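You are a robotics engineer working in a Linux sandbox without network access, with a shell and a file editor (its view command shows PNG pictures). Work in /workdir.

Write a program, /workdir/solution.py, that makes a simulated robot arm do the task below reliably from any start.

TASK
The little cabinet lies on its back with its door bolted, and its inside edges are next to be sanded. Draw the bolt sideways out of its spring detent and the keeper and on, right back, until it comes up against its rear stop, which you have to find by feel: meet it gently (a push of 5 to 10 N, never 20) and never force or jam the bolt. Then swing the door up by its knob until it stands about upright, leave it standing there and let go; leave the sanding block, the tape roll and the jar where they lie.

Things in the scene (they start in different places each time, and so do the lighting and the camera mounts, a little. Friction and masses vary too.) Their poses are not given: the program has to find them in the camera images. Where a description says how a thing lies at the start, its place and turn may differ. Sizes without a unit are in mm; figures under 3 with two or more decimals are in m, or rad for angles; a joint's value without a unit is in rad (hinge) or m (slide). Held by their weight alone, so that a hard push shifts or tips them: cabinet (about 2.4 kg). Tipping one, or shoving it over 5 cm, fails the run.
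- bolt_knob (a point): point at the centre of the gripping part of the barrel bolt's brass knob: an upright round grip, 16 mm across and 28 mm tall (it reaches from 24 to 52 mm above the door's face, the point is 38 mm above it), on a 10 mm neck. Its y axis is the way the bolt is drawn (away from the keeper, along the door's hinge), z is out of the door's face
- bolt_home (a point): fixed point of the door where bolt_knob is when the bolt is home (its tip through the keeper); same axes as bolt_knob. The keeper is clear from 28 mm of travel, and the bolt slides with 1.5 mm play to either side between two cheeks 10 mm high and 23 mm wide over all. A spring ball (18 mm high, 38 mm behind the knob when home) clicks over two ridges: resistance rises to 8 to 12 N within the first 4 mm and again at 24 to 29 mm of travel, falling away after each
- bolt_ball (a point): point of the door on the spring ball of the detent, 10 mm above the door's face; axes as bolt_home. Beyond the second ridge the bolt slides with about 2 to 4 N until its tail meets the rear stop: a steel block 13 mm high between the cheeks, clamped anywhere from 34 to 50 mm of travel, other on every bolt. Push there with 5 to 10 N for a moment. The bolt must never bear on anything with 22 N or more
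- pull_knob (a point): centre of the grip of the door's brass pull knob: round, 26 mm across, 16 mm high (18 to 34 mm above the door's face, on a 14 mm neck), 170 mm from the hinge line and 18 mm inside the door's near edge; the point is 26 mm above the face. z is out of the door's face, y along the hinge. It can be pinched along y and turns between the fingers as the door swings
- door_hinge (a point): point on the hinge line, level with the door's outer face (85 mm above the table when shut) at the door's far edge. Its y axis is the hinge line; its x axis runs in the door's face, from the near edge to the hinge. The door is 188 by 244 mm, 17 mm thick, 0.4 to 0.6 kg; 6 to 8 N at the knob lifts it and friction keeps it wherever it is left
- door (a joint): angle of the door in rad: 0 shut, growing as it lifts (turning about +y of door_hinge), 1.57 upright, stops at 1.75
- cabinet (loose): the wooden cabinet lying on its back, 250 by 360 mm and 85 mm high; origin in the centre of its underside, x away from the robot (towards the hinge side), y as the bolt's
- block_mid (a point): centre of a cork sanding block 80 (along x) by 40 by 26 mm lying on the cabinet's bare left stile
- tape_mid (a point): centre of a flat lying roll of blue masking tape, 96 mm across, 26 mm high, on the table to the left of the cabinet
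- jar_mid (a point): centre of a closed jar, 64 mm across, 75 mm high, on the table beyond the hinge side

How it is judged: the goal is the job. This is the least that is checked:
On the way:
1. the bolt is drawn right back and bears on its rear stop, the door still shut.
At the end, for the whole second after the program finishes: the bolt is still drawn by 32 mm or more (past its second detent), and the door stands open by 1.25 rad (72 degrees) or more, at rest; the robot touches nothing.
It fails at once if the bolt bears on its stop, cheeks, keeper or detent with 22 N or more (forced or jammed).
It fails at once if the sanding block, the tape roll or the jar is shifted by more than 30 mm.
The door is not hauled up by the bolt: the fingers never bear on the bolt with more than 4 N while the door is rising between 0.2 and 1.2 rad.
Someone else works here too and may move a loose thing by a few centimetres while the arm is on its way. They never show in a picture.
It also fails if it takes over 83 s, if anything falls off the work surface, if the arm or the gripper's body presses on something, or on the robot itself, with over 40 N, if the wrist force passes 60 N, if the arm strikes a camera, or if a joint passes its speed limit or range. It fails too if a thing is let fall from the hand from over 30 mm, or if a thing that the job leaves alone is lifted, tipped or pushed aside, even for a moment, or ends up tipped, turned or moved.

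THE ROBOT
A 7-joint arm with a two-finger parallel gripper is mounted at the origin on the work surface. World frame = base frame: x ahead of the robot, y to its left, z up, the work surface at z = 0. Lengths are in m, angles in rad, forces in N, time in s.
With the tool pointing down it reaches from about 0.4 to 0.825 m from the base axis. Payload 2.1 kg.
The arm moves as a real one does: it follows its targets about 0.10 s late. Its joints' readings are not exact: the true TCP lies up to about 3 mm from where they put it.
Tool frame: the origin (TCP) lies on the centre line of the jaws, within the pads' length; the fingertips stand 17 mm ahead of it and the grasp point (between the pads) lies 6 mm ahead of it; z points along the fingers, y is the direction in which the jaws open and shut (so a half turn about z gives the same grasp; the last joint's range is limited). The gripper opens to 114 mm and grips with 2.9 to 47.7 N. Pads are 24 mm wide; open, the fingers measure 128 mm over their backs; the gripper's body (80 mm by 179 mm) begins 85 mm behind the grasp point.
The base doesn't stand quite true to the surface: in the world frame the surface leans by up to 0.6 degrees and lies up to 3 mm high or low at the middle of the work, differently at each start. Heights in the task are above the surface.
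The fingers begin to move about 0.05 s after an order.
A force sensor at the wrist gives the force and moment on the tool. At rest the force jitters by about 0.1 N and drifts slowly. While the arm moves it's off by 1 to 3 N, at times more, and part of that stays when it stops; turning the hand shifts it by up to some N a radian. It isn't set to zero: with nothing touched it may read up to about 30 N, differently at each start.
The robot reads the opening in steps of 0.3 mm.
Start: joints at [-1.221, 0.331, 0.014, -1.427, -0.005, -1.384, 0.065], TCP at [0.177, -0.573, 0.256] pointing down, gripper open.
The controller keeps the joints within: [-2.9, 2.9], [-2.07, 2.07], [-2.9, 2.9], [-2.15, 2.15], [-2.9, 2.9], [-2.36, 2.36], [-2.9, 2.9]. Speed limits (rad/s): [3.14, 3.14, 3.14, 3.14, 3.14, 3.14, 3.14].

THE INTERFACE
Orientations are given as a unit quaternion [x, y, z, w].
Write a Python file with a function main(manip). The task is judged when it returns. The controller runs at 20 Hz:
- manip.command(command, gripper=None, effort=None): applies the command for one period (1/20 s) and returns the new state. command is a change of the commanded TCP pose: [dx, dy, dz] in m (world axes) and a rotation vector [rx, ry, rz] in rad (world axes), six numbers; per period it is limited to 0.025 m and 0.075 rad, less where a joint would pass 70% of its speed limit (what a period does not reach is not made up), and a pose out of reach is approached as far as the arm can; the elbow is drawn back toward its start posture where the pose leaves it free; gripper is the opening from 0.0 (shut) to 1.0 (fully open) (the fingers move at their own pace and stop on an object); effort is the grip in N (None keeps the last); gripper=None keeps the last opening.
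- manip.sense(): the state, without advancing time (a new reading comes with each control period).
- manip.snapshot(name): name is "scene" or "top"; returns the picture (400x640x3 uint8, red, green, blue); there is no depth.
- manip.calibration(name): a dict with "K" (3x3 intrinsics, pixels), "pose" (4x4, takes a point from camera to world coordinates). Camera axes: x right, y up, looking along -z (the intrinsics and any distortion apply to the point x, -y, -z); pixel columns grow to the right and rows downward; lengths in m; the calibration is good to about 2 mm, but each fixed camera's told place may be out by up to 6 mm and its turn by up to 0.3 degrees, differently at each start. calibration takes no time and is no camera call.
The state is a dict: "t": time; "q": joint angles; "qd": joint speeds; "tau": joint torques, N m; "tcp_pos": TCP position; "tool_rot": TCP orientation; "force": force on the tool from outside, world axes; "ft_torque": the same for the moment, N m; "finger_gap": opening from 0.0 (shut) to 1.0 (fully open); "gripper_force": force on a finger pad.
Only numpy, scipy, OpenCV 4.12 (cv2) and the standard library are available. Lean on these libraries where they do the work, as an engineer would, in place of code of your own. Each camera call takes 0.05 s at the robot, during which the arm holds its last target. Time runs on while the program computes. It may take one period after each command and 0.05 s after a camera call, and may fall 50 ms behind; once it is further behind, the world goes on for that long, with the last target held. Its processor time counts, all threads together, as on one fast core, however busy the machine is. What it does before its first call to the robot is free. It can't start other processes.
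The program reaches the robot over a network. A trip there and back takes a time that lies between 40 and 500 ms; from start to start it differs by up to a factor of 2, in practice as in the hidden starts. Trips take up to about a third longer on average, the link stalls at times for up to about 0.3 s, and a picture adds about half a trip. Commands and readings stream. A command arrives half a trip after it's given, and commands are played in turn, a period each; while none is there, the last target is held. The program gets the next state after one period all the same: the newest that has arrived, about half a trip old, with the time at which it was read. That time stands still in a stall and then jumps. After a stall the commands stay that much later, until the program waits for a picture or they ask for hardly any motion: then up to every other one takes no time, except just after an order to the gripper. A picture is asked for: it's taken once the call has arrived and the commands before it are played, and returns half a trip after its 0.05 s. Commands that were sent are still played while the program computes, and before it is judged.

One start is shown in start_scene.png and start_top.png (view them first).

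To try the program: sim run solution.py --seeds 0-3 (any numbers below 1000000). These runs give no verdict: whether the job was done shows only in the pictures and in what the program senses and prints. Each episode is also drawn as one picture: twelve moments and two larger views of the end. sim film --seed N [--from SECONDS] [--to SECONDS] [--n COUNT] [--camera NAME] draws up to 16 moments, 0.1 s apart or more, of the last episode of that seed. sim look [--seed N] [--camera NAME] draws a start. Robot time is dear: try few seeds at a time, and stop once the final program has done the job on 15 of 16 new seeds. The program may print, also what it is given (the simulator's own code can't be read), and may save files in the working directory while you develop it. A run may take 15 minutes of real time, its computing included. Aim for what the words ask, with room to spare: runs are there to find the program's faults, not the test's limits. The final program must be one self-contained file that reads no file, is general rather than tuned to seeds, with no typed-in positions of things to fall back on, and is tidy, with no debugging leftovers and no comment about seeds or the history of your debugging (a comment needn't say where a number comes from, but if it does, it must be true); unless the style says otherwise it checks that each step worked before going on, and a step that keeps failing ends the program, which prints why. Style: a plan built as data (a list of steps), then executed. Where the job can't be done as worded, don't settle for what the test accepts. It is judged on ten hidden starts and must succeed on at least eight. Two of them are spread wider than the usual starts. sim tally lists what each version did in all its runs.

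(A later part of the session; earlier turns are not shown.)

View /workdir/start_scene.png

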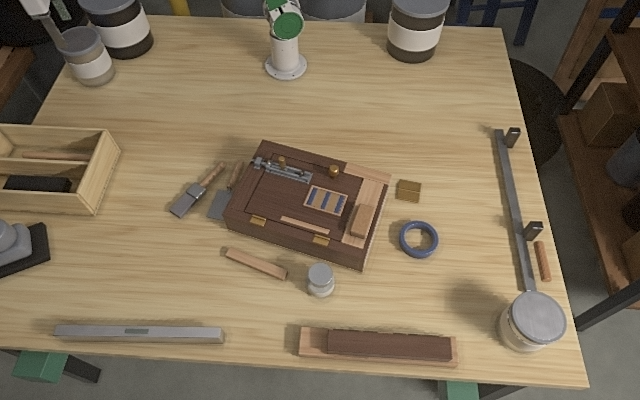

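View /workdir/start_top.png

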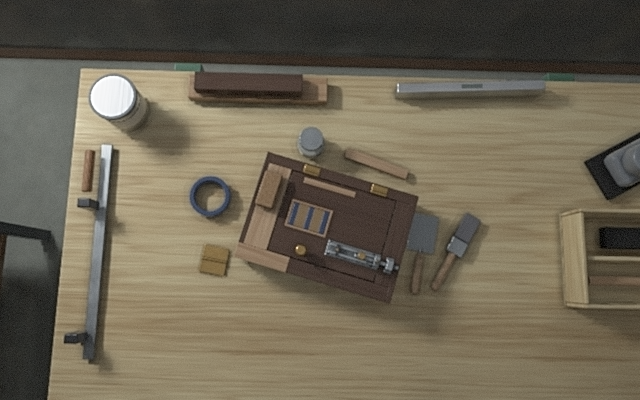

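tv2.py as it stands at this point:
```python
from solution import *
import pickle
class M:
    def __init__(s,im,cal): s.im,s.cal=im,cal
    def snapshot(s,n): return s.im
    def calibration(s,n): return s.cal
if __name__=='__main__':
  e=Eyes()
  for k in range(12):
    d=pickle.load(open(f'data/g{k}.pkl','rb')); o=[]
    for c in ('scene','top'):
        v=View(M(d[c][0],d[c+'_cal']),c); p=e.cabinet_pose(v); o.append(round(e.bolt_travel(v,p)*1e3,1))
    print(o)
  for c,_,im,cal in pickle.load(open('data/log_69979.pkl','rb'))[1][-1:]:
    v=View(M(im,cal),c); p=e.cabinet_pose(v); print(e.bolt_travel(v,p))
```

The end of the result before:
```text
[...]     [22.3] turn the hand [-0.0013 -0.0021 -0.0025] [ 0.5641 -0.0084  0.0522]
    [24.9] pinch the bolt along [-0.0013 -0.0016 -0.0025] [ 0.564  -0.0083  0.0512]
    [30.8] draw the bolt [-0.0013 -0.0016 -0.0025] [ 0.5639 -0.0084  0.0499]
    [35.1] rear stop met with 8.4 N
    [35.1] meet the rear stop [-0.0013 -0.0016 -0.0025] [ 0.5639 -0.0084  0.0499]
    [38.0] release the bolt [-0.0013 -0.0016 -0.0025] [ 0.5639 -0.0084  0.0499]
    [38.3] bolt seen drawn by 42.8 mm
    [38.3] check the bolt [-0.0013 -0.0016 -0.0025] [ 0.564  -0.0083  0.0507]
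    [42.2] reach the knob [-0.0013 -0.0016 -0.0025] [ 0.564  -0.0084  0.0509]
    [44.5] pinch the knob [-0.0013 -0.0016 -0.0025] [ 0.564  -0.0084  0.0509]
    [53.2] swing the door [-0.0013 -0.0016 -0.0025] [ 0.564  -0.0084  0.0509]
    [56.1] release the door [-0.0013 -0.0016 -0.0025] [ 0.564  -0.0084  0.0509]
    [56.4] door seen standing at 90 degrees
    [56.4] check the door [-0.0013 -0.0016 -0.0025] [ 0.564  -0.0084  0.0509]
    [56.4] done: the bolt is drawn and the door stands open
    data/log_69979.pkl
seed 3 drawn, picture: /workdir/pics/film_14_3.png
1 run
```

```bash
cd /workdir; python3 pl.py data/log_69979.pkl 7 56
```

View /workdir/pics/p.png

View /workdir/pics/film_14_3.png

```text
(array([0.  , 0.02, 0.03, 0.04, 0.05, 0.06, 0.07, 0.08, 0.11, 0.13, 0.14,
       0.2 , 0.23, 0.24, 0.29, 0.3 , 0.31, 0.32, 0.33, 0.5 ]), array([  6,  11,  99, 215, 368, 233,  91,   6,   2,   1,   1,   1,   1,
         1,   1,   1,   2,   1,   4,   1]))
```

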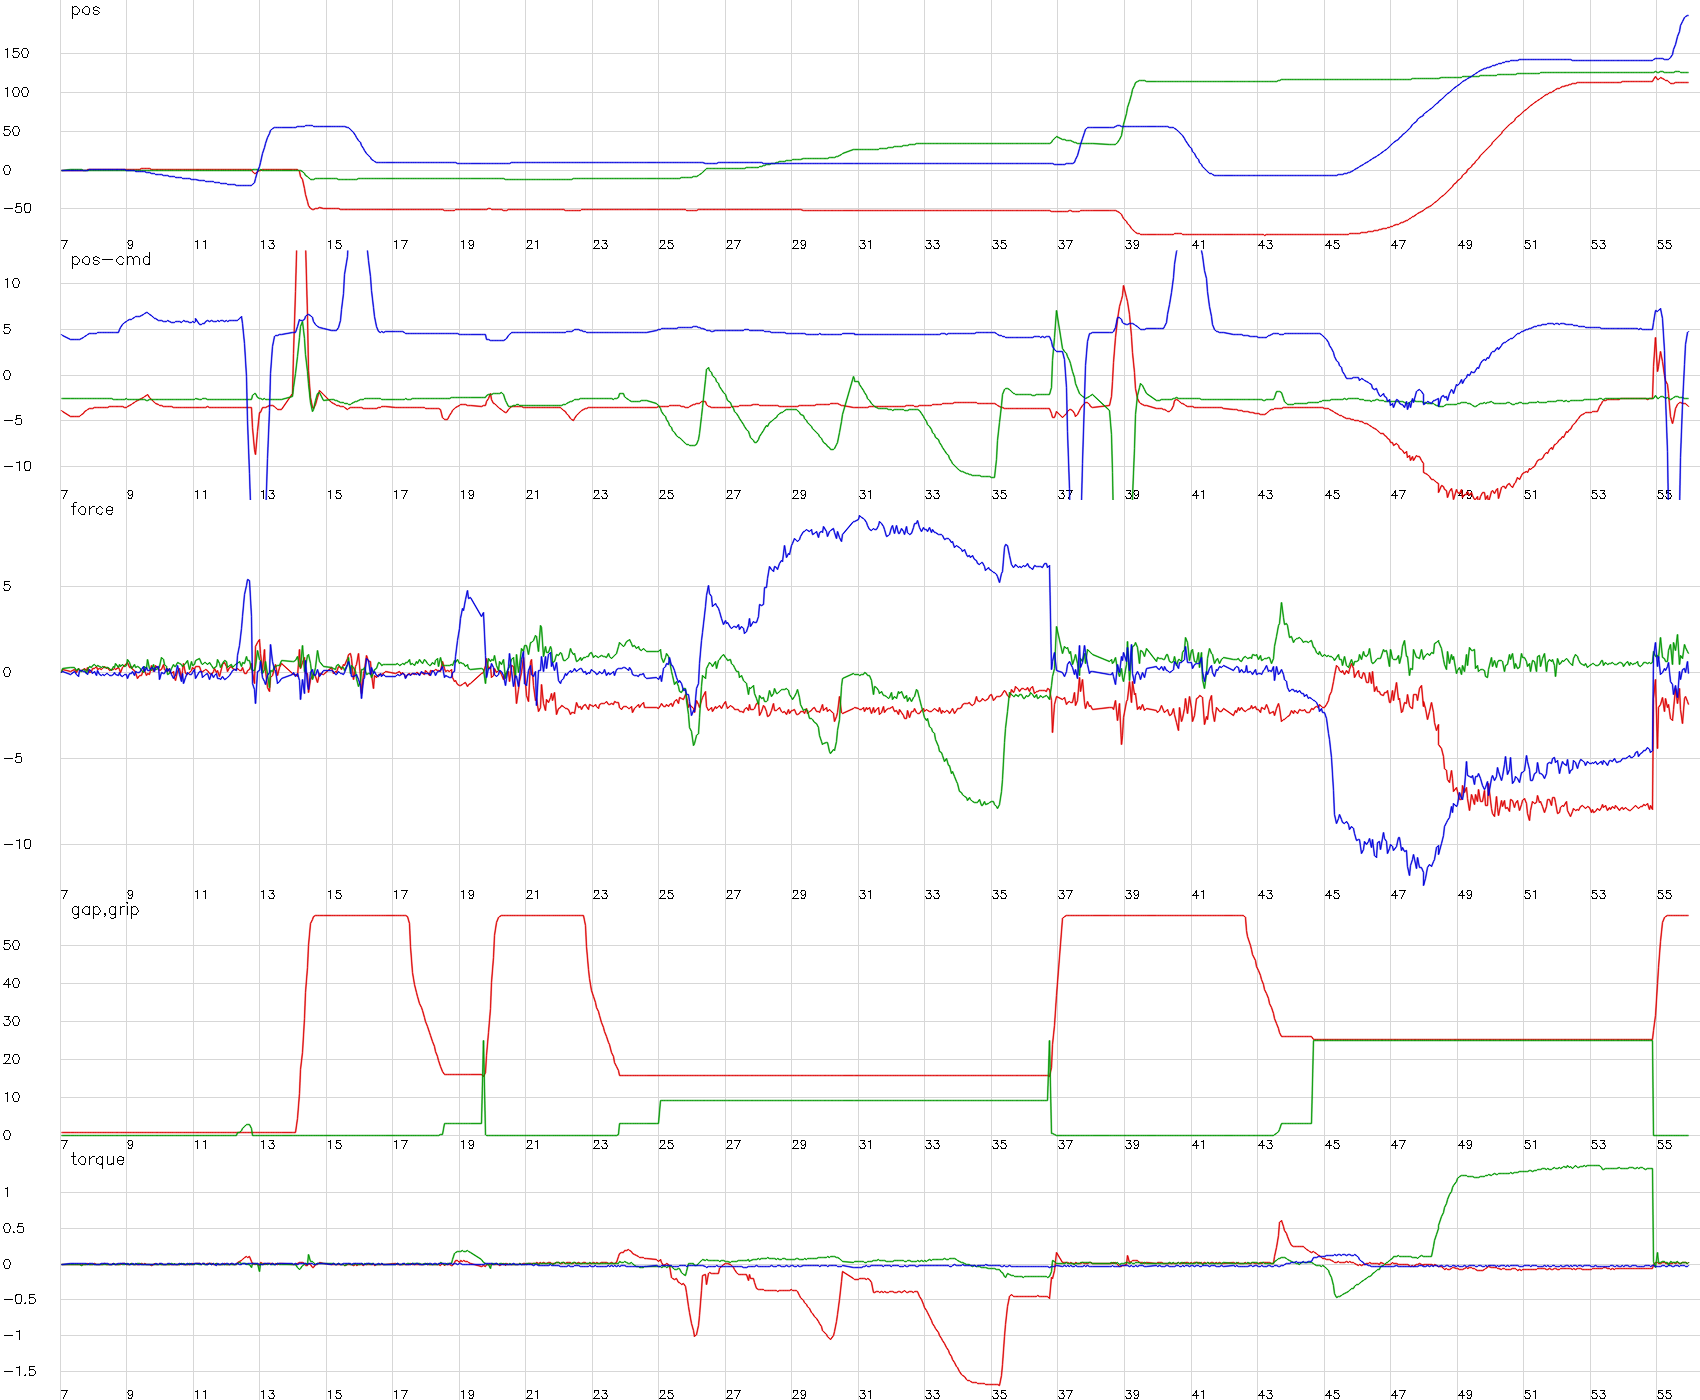

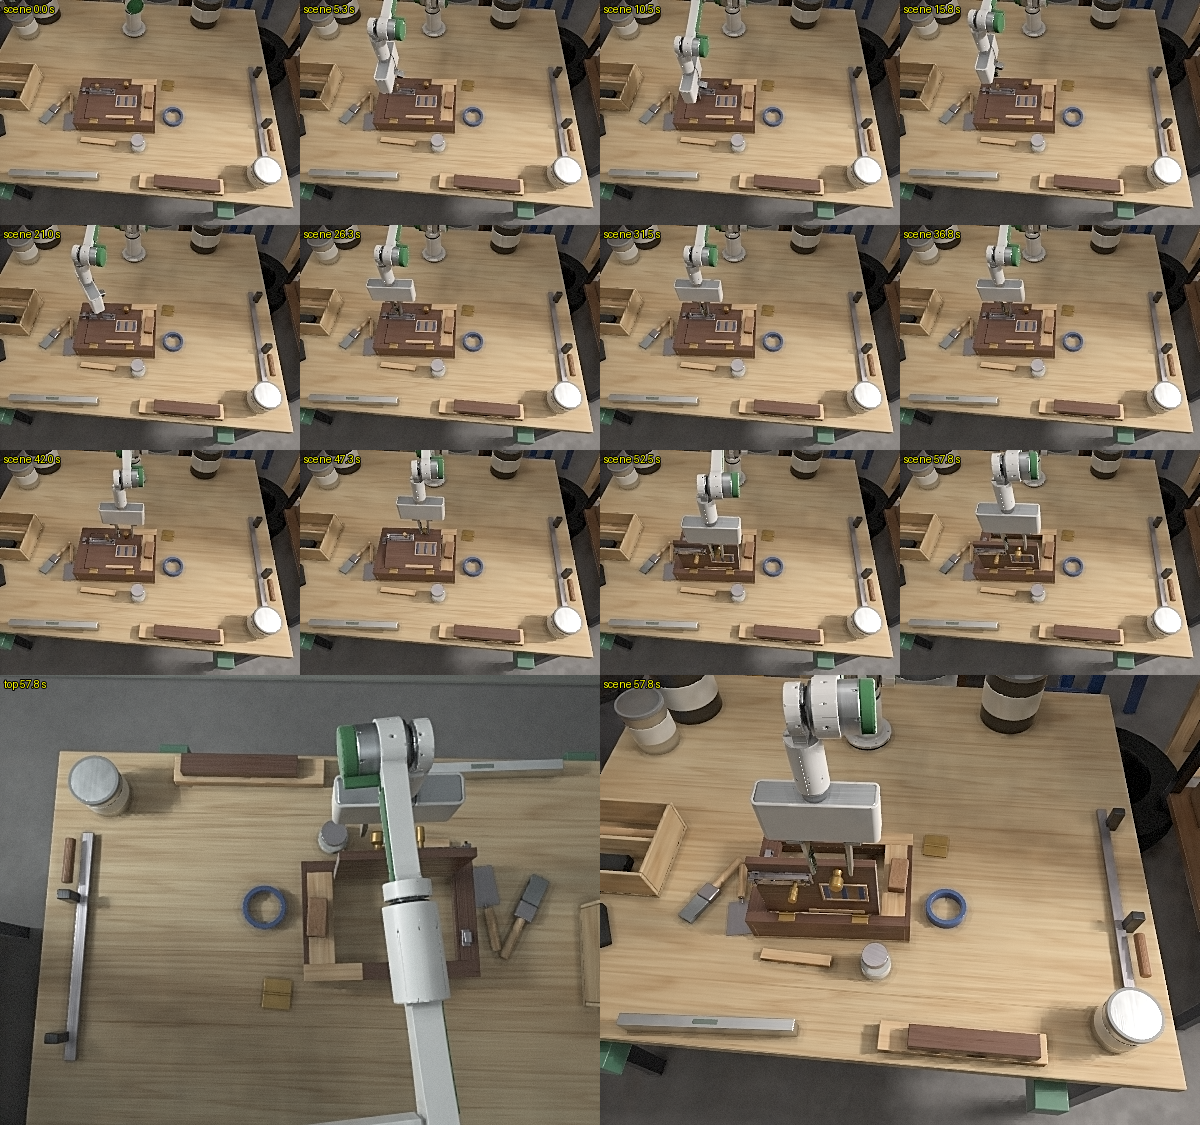

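```bash
cd /workdir; cat > pt.py <<'E'
import pickle,sys,numpy as np
np.set_printoptions(suppress=True,linewidth=220,precision=2,floatmode='fixed',sign=' ')
rows,pics,marks=pickle.load(open(sys.argv[1],'rb'))
t=np.array([r[3]['t'] for r in rows]); P=np.array([r[3]['tcp_pos'] for r in rows]); C=np.cumsum([r[0][:3] for r in rows],0)+P[0]
F=np.array([r[3]['force'] for r in rows]);T=np.array([r[3]['tau'] for r in rows]);Q=np.array([r[3]['q'] for r in rows])
for s in sys.argv[2:]:
    z,a,b,k=map(float,s.split(',')); I=np.where((t>=a)&(t<=b))[0]; i0=np.searchsorted(t,z); print()
    for i in I[::int(k)]: print(f'{t[i]:.2f}',(C[i]-C[i0]-P[i]+P[i0])*1e3,F[i]-F[i0],(T[i]-T[i0])[:6],(Q[i]-Q[I[0]])[:6]*1e3)
E
python3 pt.py data/log_69979.pkl 23.0,32.5,37.6,3 42.5,52.5,55.6,3
cat > tv3.py <<'E'
from tv2 import *
e=Eyes(); ims=[]
for k in range(12):
    d=pickle.load(open(f'data/g{k}.pkl','rb'))
    v=View(M(d['scene'][0],d['scene_cal']),'scene'); p=e.cabinet_pose(v)
    tr=np.arange(-.03,.03,.0002);h=np.arange(.03,-.03,-.0002)
    T=BOLT_HOME-.002*Y+tr[None,:,None]*Y+h[:,None,None]*Z
    ims.append(v.colour_at(Frame.flat(*p).point(T.reshape(-1,3)).reshape(T.shape)))
cv2.imwrite('pics/k.png',np.vstack([np.hstack(ims[:6]),np.hstack(ims[6:])])[:,:,::-1])
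E
python3 tv3.py
```

View /workdir/pics/k.png

```text

32.54 [-0.19  1.21  0.15] [-0.68 -2.34  7.97] [ 1.25 -3.32  1.00 -7.13  0.86  0.51] [ 0.00  0.00  0.00  0.00  0.00  0.00]
32.70 [-0.18  1.14  0.15] [-0.11 -2.27  8.60] [ 1.28 -3.28  0.97 -7.06  0.90  0.63] [ 2.09 -0.28 -0.28 -0.38  0.10  0.16]
32.83 [-0.18  1.33  0.17] [-0.42 -2.40  8.36] [ 1.23 -3.30  1.18 -7.08  0.90  0.54] [ 3.82 -0.46 -0.54 -0.65 -0.12  0.25]
33.00 [-0.22  2.19  0.16] [-0.31 -3.49  8.26] [ 1.97 -3.43  1.59 -7.06  0.91  0.56] [ 5.39 -0.64 -1.66 -1.02 -0.78  0.95]
33.14 [-0.26  3.06  0.15] [-0.33 -4.04  8.39] [ 2.22 -3.53  1.87 -7.00  0.99  0.47] [ 6.61 -0.79 -2.55 -1.33 -1.28  1.54]
33.30 [-0.32  3.93  0.15] [-0.12 -4.45  8.05] [ 2.75 -3.59  2.27 -6.92  0.98  0.54] [ 7.99 -0.96 -3.52 -1.69 -1.90  2.19]
33.45 [-0.36  4.80  0.14] [-0.10 -5.47  7.94] [ 3.07 -3.52  2.49 -6.91  1.18  0.48] [ 9.38 -1.14 -4.36 -2.07 -2.77  2.83]
33.60 [-0.41  5.67  0.13] [-0.39 -6.05  7.67] [ 3.47 -3.61  2.79 -6.91  1.35  0.45] [10.75 -1.30 -5.21 -2.41 -3.61  3.43]
33.73 [-0.47  6.54  0.12] [-0.40 -6.30  7.65] [ 3.72 -3.74  3.09 -6.87  1.52  0.58] [11.98 -1.45 -5.95 -2.77 -4.40  4.04]
33.88 [-0.51  7.29  0.12] [-0.45 -6.95  7.21] [ 4.16 -3.70  3.38 -6.77  1.61  0.43] [13.36 -1.61 -6.78 -3.16 -5.28  4.70]
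34.04 [-0.53  7.81  0.09] [-0.13 -7.82  7.20] [ 4.47 -3.91  3.69 -6.81  1.89  0.45] [14.71 -1.72 -7.62 -3.45 -6.10  5.19]
34.19 [-0.52  8.08  0.07] [ 0.14 -8.12  7.07] [ 4.70 -3.97  3.87 -6.90  1.96  0.35] [15.78 -1.75 -8.37 -3.61 -6.61  5.51]
34.34 [-0.51  8.24  0.05] [ 0.23 -8.16  6.75] [ 4.86 -3.72  3.94 -6.73  1.98  0.29] [16.58 -1.74 -9.03 -3.68 -6.81  5.74]
34.49 [-0.52  8.37  0.03] [ 0.16 -8.41  6.49] [ 4.95 -3.49  4.04 -6.72  2.04  0.27] [17.23 -1.73 -9.63 -3.72 -6.87  5.90]
34.65 [-0.49  8.44  0.01] [ 0.27 -8.27  6.24] [ 4.99 -3.52  4.05 -6.64  2.06  0.36] [ 17.87  -1.72 -10.22  -3.75  -6.92   6.05]
34.79 [-0.49  8.49 -0.00] [ 0.35 -8.37  6.07] [ 5.00 -3.22  4.04 -6.65  2.17  0.33] [ 18.36  -1.71 -10.71  -3.77  -6.92   6.17]
34.94 [-0.49  8.54 -0.02] [ 0.59 -8.44  5.91] [ 4.97 -3.14  4.08 -6.60  2.18  0.33] [ 18.86  -1.70 -11.19  -3.78  -6.92   6.28]
35.09 [-0.48  8.62 -0.04] [ 0.41 -8.54  5.75] [ 5.02 -3.03  4.01 -6.49  2.24  0.35] [ 19.32  -1.69 -11.65  -3.79  -6.92   6.39]
35.24 [-0.16  2.62  0.29] [ 0.59 -8.54  5.17] [ 4.33 -2.57  3.93 -6.31  2.38  0.32] [ 19.75  -1.69 -12.07  -3.80  -6.91   6.47]
35.40 [ 0.08 -1.03  0.42] [ 0.94 -4.93  7.20] [-0.31  1.14  2.25 -4.03  1.78 -0.12] [ 17.59  -1.76 -12.59  -3.63  -2.42   6.74]
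35.55 [ 0.10 -0.95  0.50] [ 0.52 -2.06  6.72] [-1.39  2.80  1.36 -3.38  0.94 -0.38] [ 13.91  -1.73 -12.22  -3.03   3.20   6.30]
35.70 [ 0.09 -0.54  0.48] [ 0.92 -2.28  6.08] [-0.77  2.32  1.38 -3.35  0.86 -0.36] [ 13.60  -1.71 -12.19  -2.93   3.69   6.16]
35.85 [ 0.11 -0.45  0.47] [ 0.88 -2.16  6.08] [-0.23  2.19  1.44 -3.40  0.85 -0.33] [ 13.60  -1.71 -12.19  -2.93   3.69   6.16]
35.99 [ 0.11 -0.43  0.46] [ 0.95 -2.36  6.10] [-0.14  2.27  1.40 -3.38  0.81 -0.34] [ 13.60  -1.71 -12.19  -2.93   3.69   6.15]
36.15 [ 0.12 -0.43  0.47] [ 0.84 -2.21  6.04] [-0.07  2.25  1.39 -3.44  0.89 -0.25] [ 13.60  -1.71 -12.19  -2.93   3.69   6.15]
36.29 [ 0.12 -0.39  0.46] [ 0.74 -2.32  6.17] [-0.03  2.36  1.30 -3.38  0.84 -0.33] [ 13.60  -1.71 -12.19  -2.93   3.69   6.15]
36.44 [ 0.10 -0.43  0.46] [ 0.90 -2.34  6.11] [ 0.16  2.37  1.26 -3.30  0.92 -0.33] [ 13.60  -1.71 -12.19  -2.93   3.69   6.16]
36.58 [ 0.10 -0.43  0.46] [ 0.93 -2.27  6.30] [ 0.01  2.33  1.24 -3.38  0.95 -0.36] [ 13.60  -1.71 -12.19  -2.93   3.69   6.16]
36.75 [ 0.10 -0.42  0.45] [ 0.99 -2.44  6.19] [ 0.09  2.31  1.16 -3.44  0.93 -0.39] [ 13.59  -1.71 -12.20  -2.92   3.67   6.15]
36.89 [ 1.04 -6.71  1.84] [ 0.08 -0.65  1.08] [-0.33  0.48  0.54 -2.27  0.18  0.07] [13.76 -0.52 -6.12 -3.54 14.14  2.64]
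36.95 [ 0.39 -9.57  2.04] [ 0.59  1.81  0.04] [-2.20  0.23 -0.41 -1.62 -0.28  0.07] [17.46 -0.20 -5.62 -3.42 16.56  3.87]
37.20 [ 0.87 -5.17  2.94] [ 0.50  0.65 -0.31] [-2.43  0.14 -0.49  0.13 -0.14 -0.03] [ 14.05  -0.03 -10.21  -3.06  15.83   3.85]
37.35 [ 0.24 -4.17 16.98] [ 0.26  0.25  0.59] [-2.59  0.22 -0.37 -0.09 -0.34  0.09] [ 13.68  -0.01 -11.67  -1.55  15.75   3.81]
37.49 [ 0.63 -2.27 35.55] [ 0.77 -0.07 -0.17] [ -2.44 -10.76  -0.62   0.77  -0.49  -0.04] [ 12.94  -0.41 -12.39   2.43  11.51  -3.85]

52.51 [ 1.47  0.08 -1.07] [-5.87  0.19 -5.32] [ -2.66 -11.24   1.70   9.49  -0.86   1.45] [ 0.00  0.00  0.00  0.00  0.00  0.00]
52.65 [ 0.82  0.16 -0.97] [-5.96  0.10 -5.56] [ -2.68 -11.30   1.66   9.55  -0.90   1.40] [-0.91  2.16  1.48  3.06 -0.79 -0.85]
52.83 [ 0.26  0.04 -0.86] [-5.82 -0.27 -5.45] [ -2.61 -11.36   1.60   9.65  -0.93   1.45] [-1.73  3.50  2.93  4.99 -1.65 -1.71]
52.97 [ 0.18 -0.04 -0.84] [-5.79 -0.25 -5.47] [ -2.65 -11.40   1.63   9.55  -0.89   1.44] [-2.32  3.63  3.84  5.22 -2.02 -1.92]
53.11 [ 0.12 -0.02 -0.83] [-6.11 -0.16 -5.46] [ -2.66 -11.67   1.65   9.52  -0.89   1.44] [-2.87  3.63  4.67  5.23 -2.35 -1.93]
53.27 [-0.40 -0.06 -0.78] [-5.96 -0.18 -5.44] [ -2.74 -11.86   1.68   9.28  -0.84   1.51] [-3.39  3.62  5.52  5.24 -2.77 -1.93]
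53.40 [-1.07 -0.04 -0.71] [-5.79 -0.26 -5.33] [ -2.66 -13.89   1.59   8.43  -0.78   1.47] [-3.77  3.63  6.14  5.26 -3.07 -1.76]
53.58 [-1.21 -0.07 -0.69] [-5.79 -0.14 -5.34] [ -2.72 -16.40   1.79   6.74  -0.83   1.95] [-4.02  3.62  6.53  5.26 -3.26 -1.79]
53.73 [-1.26 -0.07 -0.68] [-5.88 -0.17 -5.20] [ -2.61 -16.77   1.64   6.35  -0.80   1.85] [-4.37  3.61  7.08  5.26 -3.48 -1.79]
53.87 [-1.27 -0.09 -0.67] [-5.96 -0.05 -5.37] [ -2.69 -16.98   1.69   6.27  -0.90   1.92] [-4.72  3.61  7.64  5.27 -3.76 -1.80]
54.00 [-1.28 -0.07 -0.67] [-5.94 -0.29 -5.19] [ -2.68 -16.90   1.64   6.27  -0.85   1.88] [-5.05  3.61  8.18  5.27 -4.01 -1.80]
54.17 [-1.29 -0.07 -0.66] [-5.98 -0.23 -5.00] [ -2.66 -16.85   1.65   6.31  -0.80   1.91] [-5.45  3.60  8.84  5.28 -4.35 -1.80]
54.32 [-1.29 -0.08 -0.66] [-5.72 -0.11 -5.04] [ -2.66 -16.91   1.68   6.27  -0.89   1.88] [-5.76  3.60  9.36  5.29 -4.60 -1.80]
54.46 [-1.27 -0.06 -0.64] [-5.87 -0.24 -5.06] [ -2.70 -16.83   1.66   6.26  -0.88   1.88] [-6.05  3.60  9.84  5.29 -4.84 -1.80]
54.62 [-1.28 -0.11 -0.64] [-5.66 -0.05 -4.71] [ -2.61 -16.84   1.70   6.44  -0.90   1.88] [-6.37  3.60 10.36  5.29 -5.11 -1.78]
54.77 [-1.28 -0.08 -0.63] [-5.94 -0.08 -4.70] [ -2.70 -16.81   1.61   6.37  -0.82   1.82] [-6.69  3.59 10.86  5.30 -5.32 -1.78]
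54.92 [-4.86 -0.13 -1.38] [ 0.52  0.59  0.71] [ -2.72 -16.85   1.41   4.45  -0.48   0.06] [-6.92  3.40 11.42  6.54 -7.09  7.72]
55.06 [-4.86 -0.11 -2.66] [ 0.01  0.13  0.74] [ -2.74 -18.42   1.51   1.01  -0.10  -0.39] [-7.05  2.97 11.87  8.73 -7.55  5.18]
55.23 [-3.81 -0.19  1.65] [-0.21  0.15  0.01] [ -2.65 -17.91   1.59   0.07   0.00  -0.37] [-7.42  1.68 12.24  5.98 -6.88  5.23]
55.37 [-1.92 -0.13 19.47] [ 0.16  0.62  0.37] [ -2.72 -18.28   1.58   4.38  -0.02  -0.57] [-7.92  0.65 13.01  4.38 -6.69  1.19]
55.52 [ 1.01 -0.22 30.00] [-0.14  1.08 -1.46] [ -2.74 -18.85   1.52   5.00  -0.56  -0.52] [ -9.43  -2.11  16.33  26.34  -6.76 -32.35]
[ WARN:0@1.061] global loadsave.cpp:1063 imwrite_ Unsupported depth image for selected encoder is fallbacked to CV_8U.
```

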